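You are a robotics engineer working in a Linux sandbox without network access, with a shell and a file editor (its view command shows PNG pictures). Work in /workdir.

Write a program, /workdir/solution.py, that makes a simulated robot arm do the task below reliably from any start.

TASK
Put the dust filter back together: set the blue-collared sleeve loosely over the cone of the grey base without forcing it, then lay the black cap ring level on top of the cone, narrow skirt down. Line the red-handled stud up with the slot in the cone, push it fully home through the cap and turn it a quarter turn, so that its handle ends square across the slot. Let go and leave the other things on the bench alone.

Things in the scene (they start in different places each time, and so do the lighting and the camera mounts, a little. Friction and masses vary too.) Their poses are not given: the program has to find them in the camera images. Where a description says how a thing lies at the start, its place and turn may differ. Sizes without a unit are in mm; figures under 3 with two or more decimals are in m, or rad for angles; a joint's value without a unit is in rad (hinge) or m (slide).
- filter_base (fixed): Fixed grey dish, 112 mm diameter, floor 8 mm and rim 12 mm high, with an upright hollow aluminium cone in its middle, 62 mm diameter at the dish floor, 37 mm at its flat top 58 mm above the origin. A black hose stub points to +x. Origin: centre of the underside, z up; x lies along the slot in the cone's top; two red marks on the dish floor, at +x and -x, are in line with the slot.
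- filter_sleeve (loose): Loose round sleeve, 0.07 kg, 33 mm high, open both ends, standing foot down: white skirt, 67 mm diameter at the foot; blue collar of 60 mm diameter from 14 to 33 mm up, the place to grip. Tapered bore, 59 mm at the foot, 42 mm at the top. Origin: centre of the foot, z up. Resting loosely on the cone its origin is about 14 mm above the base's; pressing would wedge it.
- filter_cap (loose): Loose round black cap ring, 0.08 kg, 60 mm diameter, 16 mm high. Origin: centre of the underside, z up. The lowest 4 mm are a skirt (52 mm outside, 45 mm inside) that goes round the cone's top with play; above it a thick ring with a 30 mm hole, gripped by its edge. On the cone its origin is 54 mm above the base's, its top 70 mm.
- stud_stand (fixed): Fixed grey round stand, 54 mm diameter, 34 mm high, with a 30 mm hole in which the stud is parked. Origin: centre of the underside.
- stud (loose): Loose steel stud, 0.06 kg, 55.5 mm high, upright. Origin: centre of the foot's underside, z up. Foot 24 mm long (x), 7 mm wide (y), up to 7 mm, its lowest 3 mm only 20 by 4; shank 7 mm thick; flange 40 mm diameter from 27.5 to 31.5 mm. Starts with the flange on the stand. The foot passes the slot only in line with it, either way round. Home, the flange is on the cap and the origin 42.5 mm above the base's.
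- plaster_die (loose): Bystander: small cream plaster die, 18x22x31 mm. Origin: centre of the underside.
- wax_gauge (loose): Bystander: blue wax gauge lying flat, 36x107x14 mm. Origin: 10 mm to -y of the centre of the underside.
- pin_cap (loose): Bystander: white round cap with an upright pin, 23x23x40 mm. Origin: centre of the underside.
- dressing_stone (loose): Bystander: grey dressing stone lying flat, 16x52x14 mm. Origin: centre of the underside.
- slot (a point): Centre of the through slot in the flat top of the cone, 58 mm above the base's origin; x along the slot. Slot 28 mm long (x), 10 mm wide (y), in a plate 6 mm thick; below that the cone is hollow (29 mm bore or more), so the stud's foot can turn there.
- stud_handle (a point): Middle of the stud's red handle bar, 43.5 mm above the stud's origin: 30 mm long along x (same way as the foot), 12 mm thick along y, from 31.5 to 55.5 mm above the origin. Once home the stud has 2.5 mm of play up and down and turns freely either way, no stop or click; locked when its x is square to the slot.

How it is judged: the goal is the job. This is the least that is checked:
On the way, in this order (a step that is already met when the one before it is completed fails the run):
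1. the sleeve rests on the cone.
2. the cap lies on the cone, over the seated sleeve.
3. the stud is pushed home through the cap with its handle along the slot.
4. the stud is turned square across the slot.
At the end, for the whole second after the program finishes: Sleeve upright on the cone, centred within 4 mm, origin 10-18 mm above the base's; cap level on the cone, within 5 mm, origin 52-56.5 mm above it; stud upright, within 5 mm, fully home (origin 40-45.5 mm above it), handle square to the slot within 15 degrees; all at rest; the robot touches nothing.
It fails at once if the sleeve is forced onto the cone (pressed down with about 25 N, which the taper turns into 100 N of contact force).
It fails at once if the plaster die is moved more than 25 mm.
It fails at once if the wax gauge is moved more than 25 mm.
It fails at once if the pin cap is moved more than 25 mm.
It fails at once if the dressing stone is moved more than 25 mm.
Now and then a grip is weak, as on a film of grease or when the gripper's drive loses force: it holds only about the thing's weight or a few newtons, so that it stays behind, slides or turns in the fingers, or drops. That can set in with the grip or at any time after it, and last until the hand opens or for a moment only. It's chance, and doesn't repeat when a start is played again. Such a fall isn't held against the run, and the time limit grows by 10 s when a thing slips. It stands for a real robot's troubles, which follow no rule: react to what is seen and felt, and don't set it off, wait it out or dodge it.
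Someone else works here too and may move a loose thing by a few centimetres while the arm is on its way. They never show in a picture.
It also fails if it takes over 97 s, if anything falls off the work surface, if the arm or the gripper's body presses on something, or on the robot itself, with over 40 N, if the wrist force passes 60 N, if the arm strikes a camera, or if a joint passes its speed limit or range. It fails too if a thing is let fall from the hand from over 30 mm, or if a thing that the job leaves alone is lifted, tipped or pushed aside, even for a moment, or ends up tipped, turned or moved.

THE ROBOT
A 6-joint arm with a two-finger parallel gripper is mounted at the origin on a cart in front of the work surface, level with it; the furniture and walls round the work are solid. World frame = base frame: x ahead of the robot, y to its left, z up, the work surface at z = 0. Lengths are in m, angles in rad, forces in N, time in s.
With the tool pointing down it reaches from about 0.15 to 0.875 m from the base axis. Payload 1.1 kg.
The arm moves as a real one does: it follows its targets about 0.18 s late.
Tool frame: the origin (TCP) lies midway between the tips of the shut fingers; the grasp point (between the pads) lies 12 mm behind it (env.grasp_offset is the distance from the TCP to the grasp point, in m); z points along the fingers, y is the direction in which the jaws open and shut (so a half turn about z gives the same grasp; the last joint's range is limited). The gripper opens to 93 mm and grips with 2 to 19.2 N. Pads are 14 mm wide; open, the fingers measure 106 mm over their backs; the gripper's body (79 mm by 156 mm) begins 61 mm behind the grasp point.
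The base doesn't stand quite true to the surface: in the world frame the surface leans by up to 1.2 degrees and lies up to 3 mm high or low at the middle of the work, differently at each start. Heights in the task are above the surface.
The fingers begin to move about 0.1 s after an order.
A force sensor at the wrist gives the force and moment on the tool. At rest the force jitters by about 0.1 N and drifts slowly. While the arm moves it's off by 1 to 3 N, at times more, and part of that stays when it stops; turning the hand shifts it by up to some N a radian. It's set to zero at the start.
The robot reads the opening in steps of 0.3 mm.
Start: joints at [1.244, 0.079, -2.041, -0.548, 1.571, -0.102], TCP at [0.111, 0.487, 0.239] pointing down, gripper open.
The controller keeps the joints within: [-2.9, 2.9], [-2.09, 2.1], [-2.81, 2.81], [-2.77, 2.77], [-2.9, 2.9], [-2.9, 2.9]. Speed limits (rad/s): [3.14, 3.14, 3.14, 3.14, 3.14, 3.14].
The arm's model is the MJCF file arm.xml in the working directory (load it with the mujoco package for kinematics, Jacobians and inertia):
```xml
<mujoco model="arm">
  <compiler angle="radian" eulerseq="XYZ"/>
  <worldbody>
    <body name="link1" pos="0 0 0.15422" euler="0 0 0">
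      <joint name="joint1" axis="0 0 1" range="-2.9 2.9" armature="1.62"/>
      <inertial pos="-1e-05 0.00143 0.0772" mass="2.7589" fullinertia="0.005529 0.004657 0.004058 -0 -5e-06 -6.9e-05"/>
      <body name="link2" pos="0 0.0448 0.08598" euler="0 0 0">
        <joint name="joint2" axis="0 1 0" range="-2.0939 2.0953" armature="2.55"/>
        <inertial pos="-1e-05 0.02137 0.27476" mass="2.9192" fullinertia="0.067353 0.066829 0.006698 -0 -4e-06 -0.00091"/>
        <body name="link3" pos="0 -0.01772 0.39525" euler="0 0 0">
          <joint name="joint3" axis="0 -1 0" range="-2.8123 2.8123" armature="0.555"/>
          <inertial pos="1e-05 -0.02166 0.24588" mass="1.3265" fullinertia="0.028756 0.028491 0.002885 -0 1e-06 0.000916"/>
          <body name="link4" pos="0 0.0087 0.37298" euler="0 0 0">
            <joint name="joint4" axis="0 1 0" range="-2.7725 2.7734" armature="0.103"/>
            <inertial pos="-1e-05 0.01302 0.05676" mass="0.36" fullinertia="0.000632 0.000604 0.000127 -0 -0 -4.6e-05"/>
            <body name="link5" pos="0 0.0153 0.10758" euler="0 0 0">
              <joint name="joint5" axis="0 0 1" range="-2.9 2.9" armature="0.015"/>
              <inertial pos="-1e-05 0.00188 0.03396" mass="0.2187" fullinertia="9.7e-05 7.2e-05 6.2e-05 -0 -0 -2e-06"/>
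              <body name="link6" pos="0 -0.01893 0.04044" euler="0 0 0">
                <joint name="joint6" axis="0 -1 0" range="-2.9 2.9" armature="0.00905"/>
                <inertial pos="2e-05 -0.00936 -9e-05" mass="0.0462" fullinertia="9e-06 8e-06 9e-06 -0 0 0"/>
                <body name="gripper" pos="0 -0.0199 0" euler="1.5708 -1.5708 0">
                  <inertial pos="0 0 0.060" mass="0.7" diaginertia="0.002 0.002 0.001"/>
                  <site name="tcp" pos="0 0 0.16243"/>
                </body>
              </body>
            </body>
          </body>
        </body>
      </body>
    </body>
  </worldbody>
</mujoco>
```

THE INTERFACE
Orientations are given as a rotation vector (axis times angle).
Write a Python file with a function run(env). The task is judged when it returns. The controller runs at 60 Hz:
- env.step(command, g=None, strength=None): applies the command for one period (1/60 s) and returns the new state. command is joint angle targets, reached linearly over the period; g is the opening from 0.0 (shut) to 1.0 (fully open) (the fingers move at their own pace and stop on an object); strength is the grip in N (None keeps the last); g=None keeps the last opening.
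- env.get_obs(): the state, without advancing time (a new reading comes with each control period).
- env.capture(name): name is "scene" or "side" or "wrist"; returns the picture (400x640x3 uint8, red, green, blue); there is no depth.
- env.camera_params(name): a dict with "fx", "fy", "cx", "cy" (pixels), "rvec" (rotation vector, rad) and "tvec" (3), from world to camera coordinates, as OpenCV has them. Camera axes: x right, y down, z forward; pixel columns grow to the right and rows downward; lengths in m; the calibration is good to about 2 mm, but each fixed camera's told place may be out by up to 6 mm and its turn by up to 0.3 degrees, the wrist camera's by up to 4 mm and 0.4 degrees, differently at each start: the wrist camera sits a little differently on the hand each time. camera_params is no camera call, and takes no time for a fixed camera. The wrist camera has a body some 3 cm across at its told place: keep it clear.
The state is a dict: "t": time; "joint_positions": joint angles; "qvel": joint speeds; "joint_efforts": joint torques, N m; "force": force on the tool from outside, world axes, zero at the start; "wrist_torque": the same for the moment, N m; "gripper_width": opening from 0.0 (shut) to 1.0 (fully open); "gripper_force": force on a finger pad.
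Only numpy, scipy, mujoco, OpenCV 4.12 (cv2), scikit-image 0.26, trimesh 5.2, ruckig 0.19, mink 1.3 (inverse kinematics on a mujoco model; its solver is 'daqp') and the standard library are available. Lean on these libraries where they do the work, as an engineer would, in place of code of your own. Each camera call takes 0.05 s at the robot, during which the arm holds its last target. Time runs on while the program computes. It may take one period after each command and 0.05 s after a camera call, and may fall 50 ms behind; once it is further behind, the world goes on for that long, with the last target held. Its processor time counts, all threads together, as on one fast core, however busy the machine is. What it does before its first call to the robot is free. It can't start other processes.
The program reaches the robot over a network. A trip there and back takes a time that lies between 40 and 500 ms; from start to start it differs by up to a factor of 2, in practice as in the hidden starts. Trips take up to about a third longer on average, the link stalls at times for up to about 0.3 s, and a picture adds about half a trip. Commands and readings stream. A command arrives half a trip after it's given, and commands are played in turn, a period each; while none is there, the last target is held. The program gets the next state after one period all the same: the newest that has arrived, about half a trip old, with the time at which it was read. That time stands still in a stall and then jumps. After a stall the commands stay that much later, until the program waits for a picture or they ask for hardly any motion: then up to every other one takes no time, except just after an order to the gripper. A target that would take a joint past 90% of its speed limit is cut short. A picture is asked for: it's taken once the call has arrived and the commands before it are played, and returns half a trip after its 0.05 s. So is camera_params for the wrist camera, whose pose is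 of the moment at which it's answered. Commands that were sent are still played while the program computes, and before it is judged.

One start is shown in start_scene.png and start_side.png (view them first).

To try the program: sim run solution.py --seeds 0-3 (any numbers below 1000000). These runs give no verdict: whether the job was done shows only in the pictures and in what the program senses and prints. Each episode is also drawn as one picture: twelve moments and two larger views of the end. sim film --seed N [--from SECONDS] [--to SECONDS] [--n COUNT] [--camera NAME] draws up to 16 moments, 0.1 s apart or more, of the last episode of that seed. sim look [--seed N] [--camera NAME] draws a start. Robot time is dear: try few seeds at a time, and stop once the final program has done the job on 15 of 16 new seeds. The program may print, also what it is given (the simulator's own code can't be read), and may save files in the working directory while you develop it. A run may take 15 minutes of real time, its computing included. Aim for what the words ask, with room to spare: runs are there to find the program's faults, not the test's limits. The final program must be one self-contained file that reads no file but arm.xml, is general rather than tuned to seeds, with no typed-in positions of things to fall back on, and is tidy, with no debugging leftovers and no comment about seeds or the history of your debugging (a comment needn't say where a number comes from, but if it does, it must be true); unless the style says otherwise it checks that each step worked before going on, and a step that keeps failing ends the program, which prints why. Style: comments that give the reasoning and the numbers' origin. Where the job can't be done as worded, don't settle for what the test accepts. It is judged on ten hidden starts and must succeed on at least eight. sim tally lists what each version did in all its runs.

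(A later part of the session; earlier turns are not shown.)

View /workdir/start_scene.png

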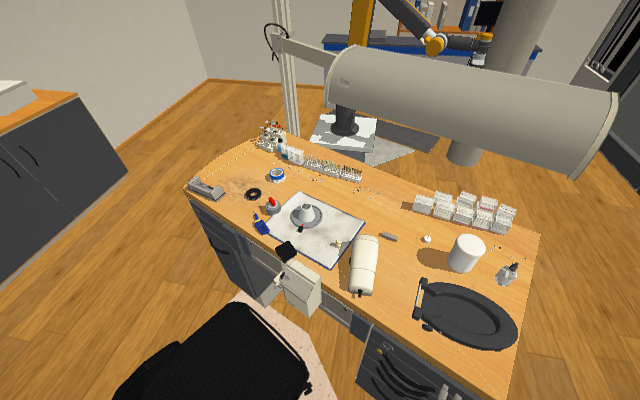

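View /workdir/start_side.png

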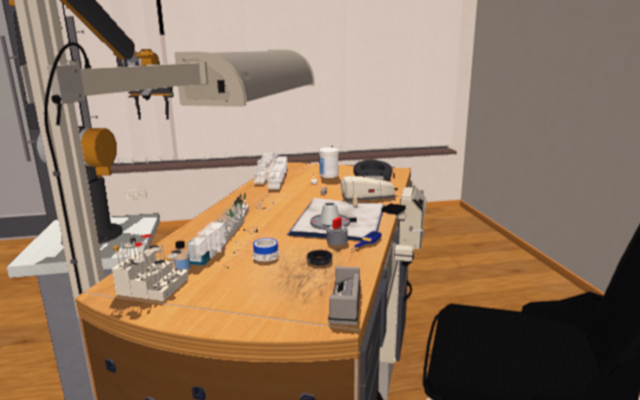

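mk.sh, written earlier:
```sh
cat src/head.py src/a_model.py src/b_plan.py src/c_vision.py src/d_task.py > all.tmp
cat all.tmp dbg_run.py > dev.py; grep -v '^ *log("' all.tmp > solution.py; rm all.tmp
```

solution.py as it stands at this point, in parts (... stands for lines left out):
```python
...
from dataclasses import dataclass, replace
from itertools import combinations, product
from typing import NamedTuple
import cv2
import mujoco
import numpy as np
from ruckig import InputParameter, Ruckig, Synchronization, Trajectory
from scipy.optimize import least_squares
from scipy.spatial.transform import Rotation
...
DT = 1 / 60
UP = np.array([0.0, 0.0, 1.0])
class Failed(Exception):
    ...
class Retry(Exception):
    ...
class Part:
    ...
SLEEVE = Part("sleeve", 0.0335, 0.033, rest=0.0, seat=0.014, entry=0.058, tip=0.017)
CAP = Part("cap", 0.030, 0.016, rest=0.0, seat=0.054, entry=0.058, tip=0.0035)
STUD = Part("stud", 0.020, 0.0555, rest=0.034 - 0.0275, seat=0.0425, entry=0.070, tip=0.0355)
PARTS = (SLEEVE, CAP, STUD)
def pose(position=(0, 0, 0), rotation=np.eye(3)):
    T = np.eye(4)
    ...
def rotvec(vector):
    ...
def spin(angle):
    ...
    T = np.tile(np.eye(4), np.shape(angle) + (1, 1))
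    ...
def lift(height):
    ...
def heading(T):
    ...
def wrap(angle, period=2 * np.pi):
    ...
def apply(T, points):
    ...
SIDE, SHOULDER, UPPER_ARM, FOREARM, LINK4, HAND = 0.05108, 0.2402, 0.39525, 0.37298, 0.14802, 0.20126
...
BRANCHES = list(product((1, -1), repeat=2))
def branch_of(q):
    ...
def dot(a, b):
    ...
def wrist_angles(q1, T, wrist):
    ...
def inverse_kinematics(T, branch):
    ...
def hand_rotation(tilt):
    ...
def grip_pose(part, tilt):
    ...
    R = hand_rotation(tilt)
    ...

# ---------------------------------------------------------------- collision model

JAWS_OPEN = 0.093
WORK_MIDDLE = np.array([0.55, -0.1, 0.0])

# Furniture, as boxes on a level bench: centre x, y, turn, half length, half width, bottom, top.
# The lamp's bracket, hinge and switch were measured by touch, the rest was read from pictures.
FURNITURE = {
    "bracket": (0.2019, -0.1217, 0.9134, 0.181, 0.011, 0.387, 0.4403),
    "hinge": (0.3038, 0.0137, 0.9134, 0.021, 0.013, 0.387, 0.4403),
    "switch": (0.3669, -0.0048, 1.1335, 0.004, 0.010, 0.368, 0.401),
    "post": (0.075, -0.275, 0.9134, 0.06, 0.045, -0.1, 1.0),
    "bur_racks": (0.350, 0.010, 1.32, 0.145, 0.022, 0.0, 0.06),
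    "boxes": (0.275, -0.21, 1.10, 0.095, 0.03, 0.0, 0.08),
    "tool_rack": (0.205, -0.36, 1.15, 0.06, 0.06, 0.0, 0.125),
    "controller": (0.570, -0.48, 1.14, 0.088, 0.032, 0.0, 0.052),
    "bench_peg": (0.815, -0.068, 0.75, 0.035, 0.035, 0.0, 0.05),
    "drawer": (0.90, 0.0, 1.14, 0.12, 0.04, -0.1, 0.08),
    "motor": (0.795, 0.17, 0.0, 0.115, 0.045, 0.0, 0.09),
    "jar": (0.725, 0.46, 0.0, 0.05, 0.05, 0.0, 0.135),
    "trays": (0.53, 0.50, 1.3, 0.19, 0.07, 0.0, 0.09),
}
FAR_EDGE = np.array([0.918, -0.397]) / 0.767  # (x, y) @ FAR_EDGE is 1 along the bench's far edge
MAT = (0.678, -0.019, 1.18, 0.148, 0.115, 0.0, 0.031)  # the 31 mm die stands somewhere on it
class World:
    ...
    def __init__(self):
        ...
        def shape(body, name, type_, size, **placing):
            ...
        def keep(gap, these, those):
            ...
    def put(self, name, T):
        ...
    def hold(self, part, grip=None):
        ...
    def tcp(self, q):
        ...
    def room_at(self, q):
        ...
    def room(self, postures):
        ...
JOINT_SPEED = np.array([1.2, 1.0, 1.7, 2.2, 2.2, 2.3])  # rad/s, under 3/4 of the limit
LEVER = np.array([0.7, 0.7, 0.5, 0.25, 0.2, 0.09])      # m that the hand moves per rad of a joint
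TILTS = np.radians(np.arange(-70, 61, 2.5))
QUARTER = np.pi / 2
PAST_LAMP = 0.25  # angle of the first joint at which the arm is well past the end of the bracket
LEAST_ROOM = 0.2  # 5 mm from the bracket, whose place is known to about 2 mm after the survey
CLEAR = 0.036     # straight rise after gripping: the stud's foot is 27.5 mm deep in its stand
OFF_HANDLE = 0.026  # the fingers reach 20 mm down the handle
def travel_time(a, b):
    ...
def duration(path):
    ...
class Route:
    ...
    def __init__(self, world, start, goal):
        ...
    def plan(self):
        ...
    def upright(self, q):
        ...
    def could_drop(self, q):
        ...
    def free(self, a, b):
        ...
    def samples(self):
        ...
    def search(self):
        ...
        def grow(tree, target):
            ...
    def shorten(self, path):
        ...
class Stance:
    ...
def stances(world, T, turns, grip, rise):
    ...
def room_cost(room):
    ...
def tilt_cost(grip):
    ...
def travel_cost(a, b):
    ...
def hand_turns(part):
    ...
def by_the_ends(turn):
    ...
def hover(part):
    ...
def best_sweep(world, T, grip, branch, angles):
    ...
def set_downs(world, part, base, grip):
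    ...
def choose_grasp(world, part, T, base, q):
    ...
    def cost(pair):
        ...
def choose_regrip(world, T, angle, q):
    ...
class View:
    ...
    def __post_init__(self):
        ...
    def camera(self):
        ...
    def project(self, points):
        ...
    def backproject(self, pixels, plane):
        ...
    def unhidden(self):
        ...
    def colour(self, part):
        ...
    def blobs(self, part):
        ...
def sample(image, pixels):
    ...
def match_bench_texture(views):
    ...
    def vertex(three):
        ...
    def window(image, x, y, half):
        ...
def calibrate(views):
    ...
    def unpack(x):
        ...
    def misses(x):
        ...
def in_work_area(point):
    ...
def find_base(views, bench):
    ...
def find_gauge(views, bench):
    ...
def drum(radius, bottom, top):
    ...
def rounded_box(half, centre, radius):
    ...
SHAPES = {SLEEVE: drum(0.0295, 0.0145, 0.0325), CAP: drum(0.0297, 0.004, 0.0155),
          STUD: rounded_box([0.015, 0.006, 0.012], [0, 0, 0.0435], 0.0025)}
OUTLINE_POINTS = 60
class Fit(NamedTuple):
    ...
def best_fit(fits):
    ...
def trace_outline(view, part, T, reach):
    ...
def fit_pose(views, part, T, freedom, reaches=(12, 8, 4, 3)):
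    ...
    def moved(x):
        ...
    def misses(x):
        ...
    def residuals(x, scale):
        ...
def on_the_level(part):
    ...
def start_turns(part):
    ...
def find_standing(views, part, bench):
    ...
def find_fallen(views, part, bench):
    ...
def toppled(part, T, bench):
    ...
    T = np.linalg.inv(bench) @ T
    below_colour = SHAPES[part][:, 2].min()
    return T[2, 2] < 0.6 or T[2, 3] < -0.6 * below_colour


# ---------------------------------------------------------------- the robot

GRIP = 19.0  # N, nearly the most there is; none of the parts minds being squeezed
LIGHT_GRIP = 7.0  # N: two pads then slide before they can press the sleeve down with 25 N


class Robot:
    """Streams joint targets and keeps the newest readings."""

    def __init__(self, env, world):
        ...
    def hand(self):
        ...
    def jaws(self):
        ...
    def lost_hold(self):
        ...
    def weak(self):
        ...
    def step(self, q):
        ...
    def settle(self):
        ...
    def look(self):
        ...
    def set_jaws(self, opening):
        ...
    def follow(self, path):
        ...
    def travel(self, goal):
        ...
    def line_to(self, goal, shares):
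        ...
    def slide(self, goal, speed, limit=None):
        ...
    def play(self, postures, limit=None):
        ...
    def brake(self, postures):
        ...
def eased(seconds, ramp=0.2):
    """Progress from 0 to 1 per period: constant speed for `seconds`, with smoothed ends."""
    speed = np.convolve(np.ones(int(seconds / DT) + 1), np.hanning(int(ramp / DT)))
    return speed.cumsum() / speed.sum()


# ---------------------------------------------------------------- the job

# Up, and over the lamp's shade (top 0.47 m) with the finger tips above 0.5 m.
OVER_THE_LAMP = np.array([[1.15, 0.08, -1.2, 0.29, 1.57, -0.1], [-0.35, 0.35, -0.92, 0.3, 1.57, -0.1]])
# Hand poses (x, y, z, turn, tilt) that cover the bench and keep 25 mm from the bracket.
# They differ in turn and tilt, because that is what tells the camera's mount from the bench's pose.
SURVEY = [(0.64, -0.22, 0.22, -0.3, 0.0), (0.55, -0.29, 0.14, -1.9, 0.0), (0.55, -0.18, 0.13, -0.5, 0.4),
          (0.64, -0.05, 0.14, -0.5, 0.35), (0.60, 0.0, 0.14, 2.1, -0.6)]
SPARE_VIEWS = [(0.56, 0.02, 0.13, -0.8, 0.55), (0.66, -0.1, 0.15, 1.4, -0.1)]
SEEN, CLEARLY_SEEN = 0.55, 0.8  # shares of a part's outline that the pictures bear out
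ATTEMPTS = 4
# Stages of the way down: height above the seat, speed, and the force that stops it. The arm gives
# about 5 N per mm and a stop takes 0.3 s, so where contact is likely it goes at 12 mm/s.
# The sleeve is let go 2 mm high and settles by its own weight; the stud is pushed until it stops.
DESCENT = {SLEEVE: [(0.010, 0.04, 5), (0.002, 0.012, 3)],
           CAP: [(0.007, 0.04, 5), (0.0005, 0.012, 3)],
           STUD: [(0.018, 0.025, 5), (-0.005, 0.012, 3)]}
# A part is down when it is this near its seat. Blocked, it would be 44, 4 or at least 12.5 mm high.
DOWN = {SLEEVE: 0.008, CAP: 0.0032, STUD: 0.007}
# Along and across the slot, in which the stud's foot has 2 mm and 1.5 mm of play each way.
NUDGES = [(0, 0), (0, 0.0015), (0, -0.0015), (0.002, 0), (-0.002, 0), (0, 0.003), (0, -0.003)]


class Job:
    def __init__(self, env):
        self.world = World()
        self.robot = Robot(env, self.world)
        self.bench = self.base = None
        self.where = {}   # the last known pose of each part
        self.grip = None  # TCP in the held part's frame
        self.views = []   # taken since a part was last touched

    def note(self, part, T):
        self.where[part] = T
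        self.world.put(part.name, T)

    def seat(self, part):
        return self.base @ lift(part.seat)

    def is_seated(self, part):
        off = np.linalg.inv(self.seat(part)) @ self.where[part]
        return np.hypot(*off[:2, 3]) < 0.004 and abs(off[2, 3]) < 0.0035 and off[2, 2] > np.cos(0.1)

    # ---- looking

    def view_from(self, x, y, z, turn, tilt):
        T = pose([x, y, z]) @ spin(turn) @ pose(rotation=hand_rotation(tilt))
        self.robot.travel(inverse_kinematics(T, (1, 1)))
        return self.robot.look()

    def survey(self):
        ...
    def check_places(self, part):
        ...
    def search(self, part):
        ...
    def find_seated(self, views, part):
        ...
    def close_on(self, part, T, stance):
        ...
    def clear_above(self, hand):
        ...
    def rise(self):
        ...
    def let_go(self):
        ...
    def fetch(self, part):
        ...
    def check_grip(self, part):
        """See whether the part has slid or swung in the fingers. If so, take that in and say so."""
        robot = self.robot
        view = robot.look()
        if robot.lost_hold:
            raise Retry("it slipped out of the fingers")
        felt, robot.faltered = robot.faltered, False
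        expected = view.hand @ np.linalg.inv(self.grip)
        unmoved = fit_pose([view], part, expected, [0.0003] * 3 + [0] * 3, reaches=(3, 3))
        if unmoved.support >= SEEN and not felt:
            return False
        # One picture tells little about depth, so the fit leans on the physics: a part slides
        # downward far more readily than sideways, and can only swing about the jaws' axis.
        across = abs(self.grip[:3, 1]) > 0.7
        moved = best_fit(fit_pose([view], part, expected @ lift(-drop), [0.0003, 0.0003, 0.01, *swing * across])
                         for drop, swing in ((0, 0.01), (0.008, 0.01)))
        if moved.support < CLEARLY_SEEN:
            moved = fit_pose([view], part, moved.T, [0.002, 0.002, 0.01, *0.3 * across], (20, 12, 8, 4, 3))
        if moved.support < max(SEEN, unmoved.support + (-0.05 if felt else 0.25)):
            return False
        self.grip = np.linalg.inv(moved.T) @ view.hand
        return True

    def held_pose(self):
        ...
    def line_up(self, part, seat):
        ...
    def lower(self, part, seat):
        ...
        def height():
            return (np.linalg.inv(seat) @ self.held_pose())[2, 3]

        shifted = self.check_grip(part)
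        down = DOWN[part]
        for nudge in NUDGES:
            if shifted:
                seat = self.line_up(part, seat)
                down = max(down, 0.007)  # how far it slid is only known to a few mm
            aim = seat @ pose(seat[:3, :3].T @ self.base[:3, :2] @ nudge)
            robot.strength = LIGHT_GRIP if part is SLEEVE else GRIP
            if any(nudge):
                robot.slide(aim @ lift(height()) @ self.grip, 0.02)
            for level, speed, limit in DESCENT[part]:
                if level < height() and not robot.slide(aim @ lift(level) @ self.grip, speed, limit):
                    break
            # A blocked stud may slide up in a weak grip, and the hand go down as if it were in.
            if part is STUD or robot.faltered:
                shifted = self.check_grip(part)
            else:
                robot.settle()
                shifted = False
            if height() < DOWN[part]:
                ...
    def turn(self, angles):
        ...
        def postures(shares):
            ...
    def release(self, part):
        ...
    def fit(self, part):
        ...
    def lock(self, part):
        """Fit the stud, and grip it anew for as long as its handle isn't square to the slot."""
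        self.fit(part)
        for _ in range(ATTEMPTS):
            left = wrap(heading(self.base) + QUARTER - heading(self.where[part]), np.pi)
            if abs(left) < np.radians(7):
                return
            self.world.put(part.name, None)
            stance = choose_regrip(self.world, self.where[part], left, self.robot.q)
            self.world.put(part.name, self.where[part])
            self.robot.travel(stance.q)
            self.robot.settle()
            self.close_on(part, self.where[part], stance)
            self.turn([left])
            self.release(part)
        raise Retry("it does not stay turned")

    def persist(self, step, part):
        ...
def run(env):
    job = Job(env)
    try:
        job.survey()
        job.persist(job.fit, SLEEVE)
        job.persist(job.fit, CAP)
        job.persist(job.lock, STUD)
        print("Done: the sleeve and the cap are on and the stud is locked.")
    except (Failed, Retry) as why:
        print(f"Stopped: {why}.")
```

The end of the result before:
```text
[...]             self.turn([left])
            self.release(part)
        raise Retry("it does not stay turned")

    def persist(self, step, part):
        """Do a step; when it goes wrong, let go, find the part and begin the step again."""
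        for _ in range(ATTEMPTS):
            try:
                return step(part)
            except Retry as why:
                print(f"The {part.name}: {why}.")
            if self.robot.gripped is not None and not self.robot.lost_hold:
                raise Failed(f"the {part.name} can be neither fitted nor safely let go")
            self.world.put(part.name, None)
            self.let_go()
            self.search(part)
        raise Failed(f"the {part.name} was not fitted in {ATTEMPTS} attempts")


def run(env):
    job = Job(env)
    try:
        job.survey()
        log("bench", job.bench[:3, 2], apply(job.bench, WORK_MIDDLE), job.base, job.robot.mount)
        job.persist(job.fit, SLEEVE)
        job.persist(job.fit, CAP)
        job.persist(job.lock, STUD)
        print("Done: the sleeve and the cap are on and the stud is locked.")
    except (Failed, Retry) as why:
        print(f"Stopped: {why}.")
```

```bash
cd /workdir && cat ed.py && cat > e1.py <<'EOF'
from ed import F
F('d_task').sub("if height() < DOWN[part]:", "if height() < down:")
F('d_task').sub("""        moved = best_fit(fit_pose([view], part, expected @ lift(-drop), [0.0003, 0.0003, 0.01, *swing * across])
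                         for drop, swing in ((0, 0.01), (0.008, 0.01)))
        if moved.support < CLEARLY_SEEN:
            moved = fit_pose([view], part, moved.T, [0.002, 0.002, 0.01, *0.3 * across], (20, 12, 8, 4, 3))
""", """        slid = [0.0003, 0.0003, 0.01, *0.01 * across]
        swung = [0.002, 0.002, 0.01, *0.3 * across]
        moved = best_fit(fit_pose([view], part, expected @ lift(-drop), slid) for drop in (0, 0.008))
        if moved.support < CLEARLY_SEEN:
            moved = fit_pose([view], part, moved.T, swung, reaches=(20, 12, 8, 4, 3))
""")
F('a_model').sub("""the rest was read from pictures.
FURNITURE""", """the rest was read from pictures.
# The lamp's shade is left out: it gave no resistance when touched, and the work under it can't be
# reached without the forearm passing through it. On a real bench, swing the lamp away first.
FURNITURE""")
F('d_task').sub("LIGHT_GRIP = 7.0  # N: two pads then slide before they can press the sleeve down with 25 N",
 "LIGHT_GRIP = 7.0  # N: at a friction of about 1, the pads slide at 14 N, short of the sleeve's 25 N")
EOF
python e1.py; sh mk.sh; awk 'length>100{print FILENAME":"FNR": "length}' solution.py | wc -l; awk 'length>105{print FNR": "$0}' solution.py; python -m pyflakes solution.py; python - <<'EOF'
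import ast,re
s=open('solution.py').read(); t=ast.parse(s)
names=set()
for n in ast.walk(t):
    if isinstance(n,(ast.FunctionDef,ast.ClassDef)): names.add(n.name)
    if isinstance(n,ast.Name) and isinstance(n.ctx,ast.Store): names.add(n.id)
    if isinstance(n,ast.alias): names.add(n.asname or n.name)
print([n for n in names if len(re.findall(r'\b'+n+r'\b',s))<2])
from solution import *
w=World()
for p in SURVEY+SPARE_VIEWS:
    x,y,z,turn,tilt=p
    q=inverse_kinematics(pose([x,y,z])@spin(turn)@pose(rotation=hand_rotation(tilt)),(1,1))
    print(p,q.round(2),w.room(q))
EOF
```

```text
class F:
    def __init__(s,n): s.n='src/'+n+'.py';s.t=open(s.n).read()
    def sub(s,a,b):
        assert a in s.t,a
        s.t=s.t.replace(a,b);open(s.n,'w').write(s.t);return s
    def span(s,a,b,c):
        i=s.t.index(a);j=s.t.index(b,i) if b else len(s.t);s.t=s.t[:i]+c+s.t[j:];open(s.n,'w').write(s.t);return s
29
213:             spec.add_mesh(name=name, uservert=np.multiply(list(product((-1, 1), repeat=3)), half).ravel())
378:             q1 = random.choice([self.start[0], self.goal[0], 0, PAST_LAMP], n) + random.normal(0, 0.07, n)
613:         """Per pixel, from 0 to about 1, how much it has the part's colour. Ratios make shadows drop out."""
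1036:         poses = np.array([pose(start[:3, 3] + s * (goal - start)[:3, 3], rotvec(s * turn) @ start[:3, :3])
['__post_init__']
(0.64, -0.22, 0.22, -0.3, 0.0) [-0.41  0.51 -1.52 -0.46  1.57 -0.11] 1.0
(0.55, -0.29, 0.14, -1.9, 0.0) [-0.57  0.5  -1.78 -0.72  1.57  1.33] 1.0
(0.55, -0.18, 0.13, -0.5, 0.4) [-0.42  0.55 -1.6  -0.18  1.6   0.08] 1.0
(0.64, -0.05, 0.14, -0.5, 0.35) [-0.19  0.64 -1.43 -0.17  1.68  0.29] 1.0
(0.6, 0.0, 0.14, 2.1, -0.6) [-0.23  0.58 -1.57 -0.14  1.99 -2.42] 1.0
(0.56, 0.02, 0.13, -0.8, 0.55) [-0.17  0.52 -1.67 -0.16  1.88  0.56] 1.0
(0.66, -0.1, 0.15, 1.4, -0.1) [-0.26  0.58 -1.62 -0.62  1.67 -1.66] 1.0
```

```bash
cd /workdir && cat > e2.py <<'EOF'
from ed import F
F('a_model').sub("""it gave no resistance when touched, and the work under it can't be
# reached without the forearm passing through it. On a real bench, swing the lamp away first.""",
"""it gave no resistance when touched, and no way was found to reach
# the work under it without the forearm passing through it. On a real bench, move the lamp first.""")
F('a_model').sub("""            spec.add_mesh(name=name, uservert=np.multiply(list(product((-1, 1), repeat=3)), half).ravel())
""","""            corners = np.multiply(list(product((-1, 1), repeat=3)), half)
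            spec.add_mesh(name=name, uservert=corners.ravel())
""")
F('b_plan').sub("""            q1 = random.choice([self.start[0], self.goal[0], 0, PAST_LAMP], n) + random.normal(0, 0.07, n)
""","""            q1 = random.choice([self.start[0], self.goal[0], 0, PAST_LAMP], n)
            q1 += random.normal(0, 0.07, n)
""")
F('c_vision').sub('"""Per pixel, from 0 to about 1, how much it has the part\'s colour. Ratios make shadows drop out."""','"""Per pixel, how much it has the part\'s colour (0 to about 1). Ratios cancel shadows."""')
F('d_task').sub("""        poses = np.array([pose(start[:3, 3] + s * (goal - start)[:3, 3], rotvec(s * turn) @ start[:3, :3])
                          for s in shares])
        return inverse_kinematics(poses, branch_of(self.q))""","""        shift = (goal - start)[:3, 3]
        poses = [pose(start[:3, 3] + s * shift, rotvec(s * turn) @ start[:3, :3]) for s in shares]
        return inverse_kinematics(np.array(poses), branch_of(self.q))""")
F('d_task').sub("""    # ---- looking
""","""    def turn_left(self):
        \"\"\"The turn that would bring the handle square to the slot.\"\"\"
        return wrap(heading(self.base) + QUARTER - heading(self.where[STUD]), np.pi)

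    # ---- looking
""")
F('d_task').sub("left = wrap(heading(self.base) + QUARTER - heading(self.where[part]), np.pi)","left = self.turn_left()")
F('d_task').sub("turn_left","turn_to_go")
F('d_task').sub("""        print("Done: the sleeve and the cap are on and the stud is locked.")""",
"""        print("Done: the sleeve and the cap are on, and the stud is locked "
              f"{abs(np.degrees(job.turn_to_go())):.0f} degrees off square.")""")
EOF
python e2.py; sh mk.sh; python -c "import solution"; cat ends.py; sim run solution.py --seeds 100-103
```

```text
import sys,glob,os,cv2,numpy as np
o=[]
for s in range(int(sys.argv[1]),int(sys.argv[2])+1):
    im=cv2.imread(max(glob.glob(f'pics/film_*_{s}.png'),key=os.path.getmtime))[675:1125,40:480].copy();cv2.putText(im,str(s),(10,45),0,1,(0,255,0),2);o.append(im)
cv2.imwrite('b.png',np.vstack([np.hstack(o[i:i+4]) for i in range(0,len(o),4)]))
seed 100: ran (68.33 s, 1.78 s of it while the program computed)
  peaks (forces smoothed over 0.04 s; joint_speed as a share of its limit): {'wrist_N': 6.27, 'joint_speed': 0.74}
  printed:
    Done: the sleeve and the cap are on, and the stud is locked 0 degrees off square.
seed 101: ran (63.3 s, 1.93 s of it while the program computed)
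  peaks (forces smoothed over 0.04 s; joint_speed as a share of its limit): {'wrist_N': 10.16, 'joint_speed': 0.74}
  printed:
    Done: the sleeve and the cap are on, and the stud is locked 0 degrees off square.
seed 102: ran (53.68 s, 1.76 s of it while the program computed)
  peaks (forces smoothed over 0.04 s; joint_speed as a share of its limit): {'wrist_N': 8.9, 'joint_speed': 0.74}; upsets: ['filter_sleeve was moved 26 mm at 5.2 s']
  printed:
    Done: the sleeve and the cap are on, and the stud is locked 0 degrees off square.
seed 103: ran (67.57 s, 1.97 s of it while the program computed)
  peaks (forces smoothed over 0.04 s; joint_speed as a share of its limit): {'wrist_N': 11.88, 'joint_speed': 0.74}; upsets: ['filter_sleeve was moved 18 mm at 4.9 s']
  printed:
    The stud: it was not held firmly, and was put back.
    Done: the sleeve and the cap are on, and the stud is locked 0 degrees off square.
seed 100 drawn, picture: /workdir/pics/film_41_100.png
seed 101 drawn, picture: /workdir/pics/film_41_101.png
seed 102 drawn, picture: /workdir/pics/film_41_102.png
seed 103 drawn, picture: /workdir/pics/film_41_103.png
4 run
```

```bash
cd /workdir && python ends.py 100 103
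```

View /workdir/b.png

View /workdir/pics/film_41_103.png

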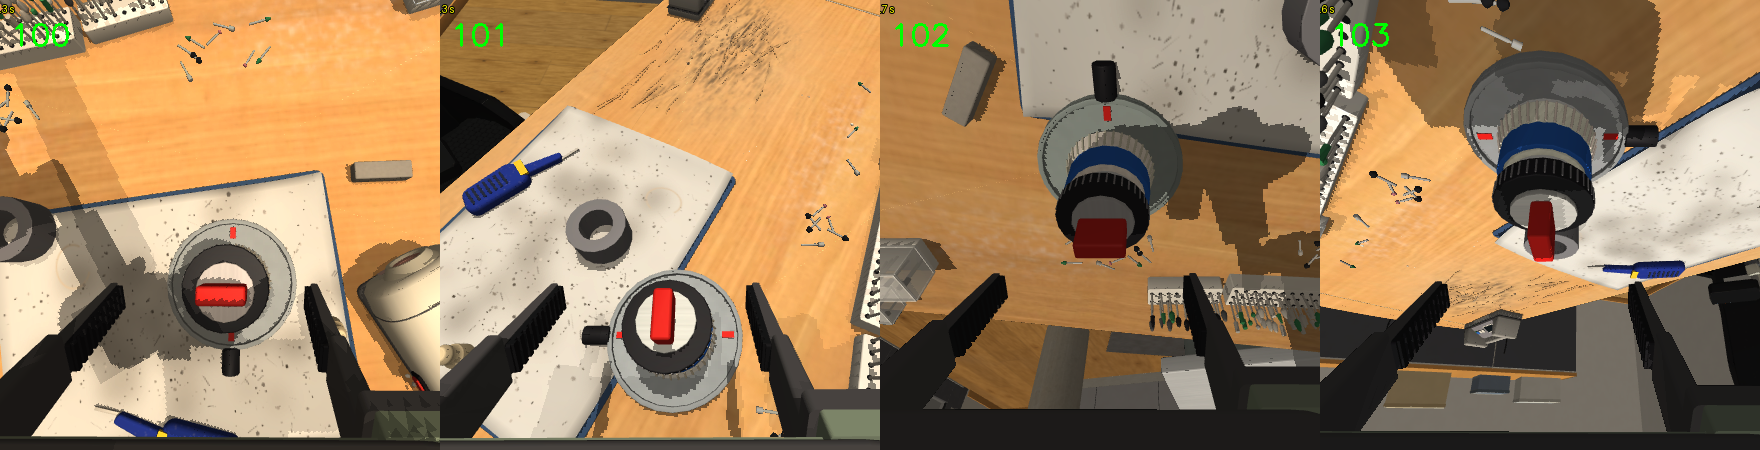

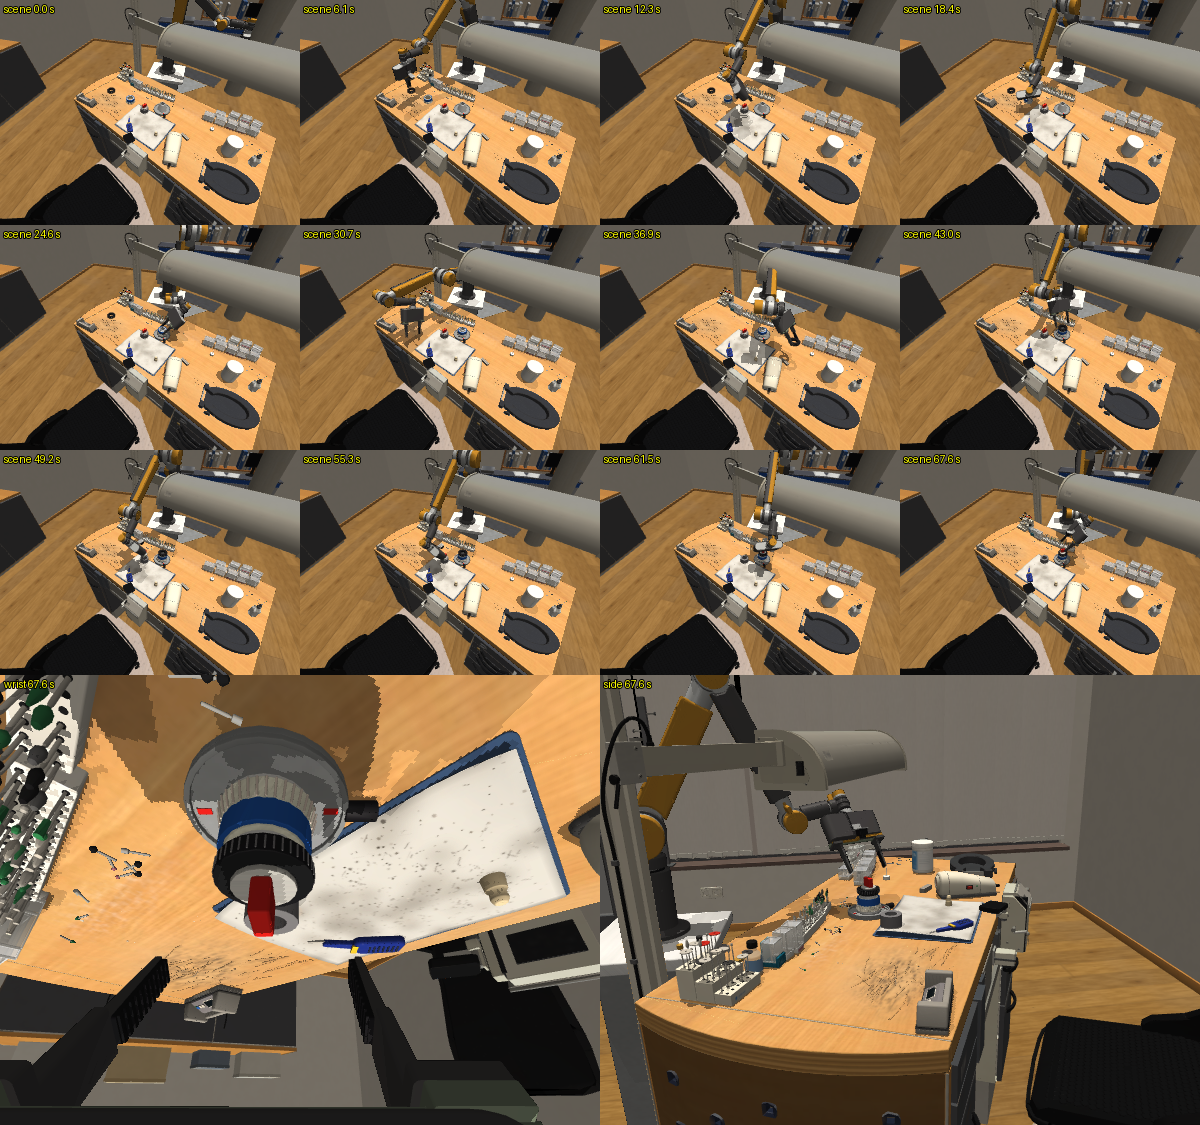

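```bash
cd /workdir && sim run solution.py --seeds 104-107 && python ends.py 104 107
```

View /workdir/b.png

```text
seed 104: ran (62.44 s, 1.82 s of it while the program computed)
  peaks (forces smoothed over 0.04 s; joint_speed as a share of its limit): {'wrist_N': 7.07, 'joint_speed': 0.74}
  printed:
    Done: the sleeve and the cap are on, and the stud is locked 0 degrees off square.
seed 105: ran (56.29 s, 1.79 s of it while the program computed)
  peaks (forces smoothed over 0.04 s; joint_speed as a share of its limit): {'wrist_N': 8.4, 'joint_speed': 0.74}; upsets: ['filter_sleeve was moved 29 mm at 5.1 s']
  printed:
    Done: the sleeve and the cap are on, and the stud is locked 0 degrees off square.
seed 106: stopped at 33.57 s: the arm or the gripper's body pressed on something with over 40 N (arm upper on bench_lamp_c4) (33.57 s, 1.77 s of it while the program computed)
  peaks (forces smoothed over 0.04 s; joint_speed as a share of its limit): {'wrist_N': 4.39, 'joint_speed': 0.74}
seed 107: ran (52.85 s, 1.76 s of it while the program computed)
  peaks (forces smoothed over 0.04 s; joint_speed as a share of its limit): {'wrist_N': 8.06, 'joint_speed': 0.74}
  printed:
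    Done: the sleeve and the cap are on, and the stud is locked 1 degrees off square.
seed 104 drawn, picture: /workdir/pics/film_45_104.png
seed 105 drawn, picture: /workdir/pics/film_45_105.png
seed 106 drawn, picture: /workdir/pics/film_45_106.png
seed 107 drawn, picture: /workdir/pics/film_45_107.png
4 run
```

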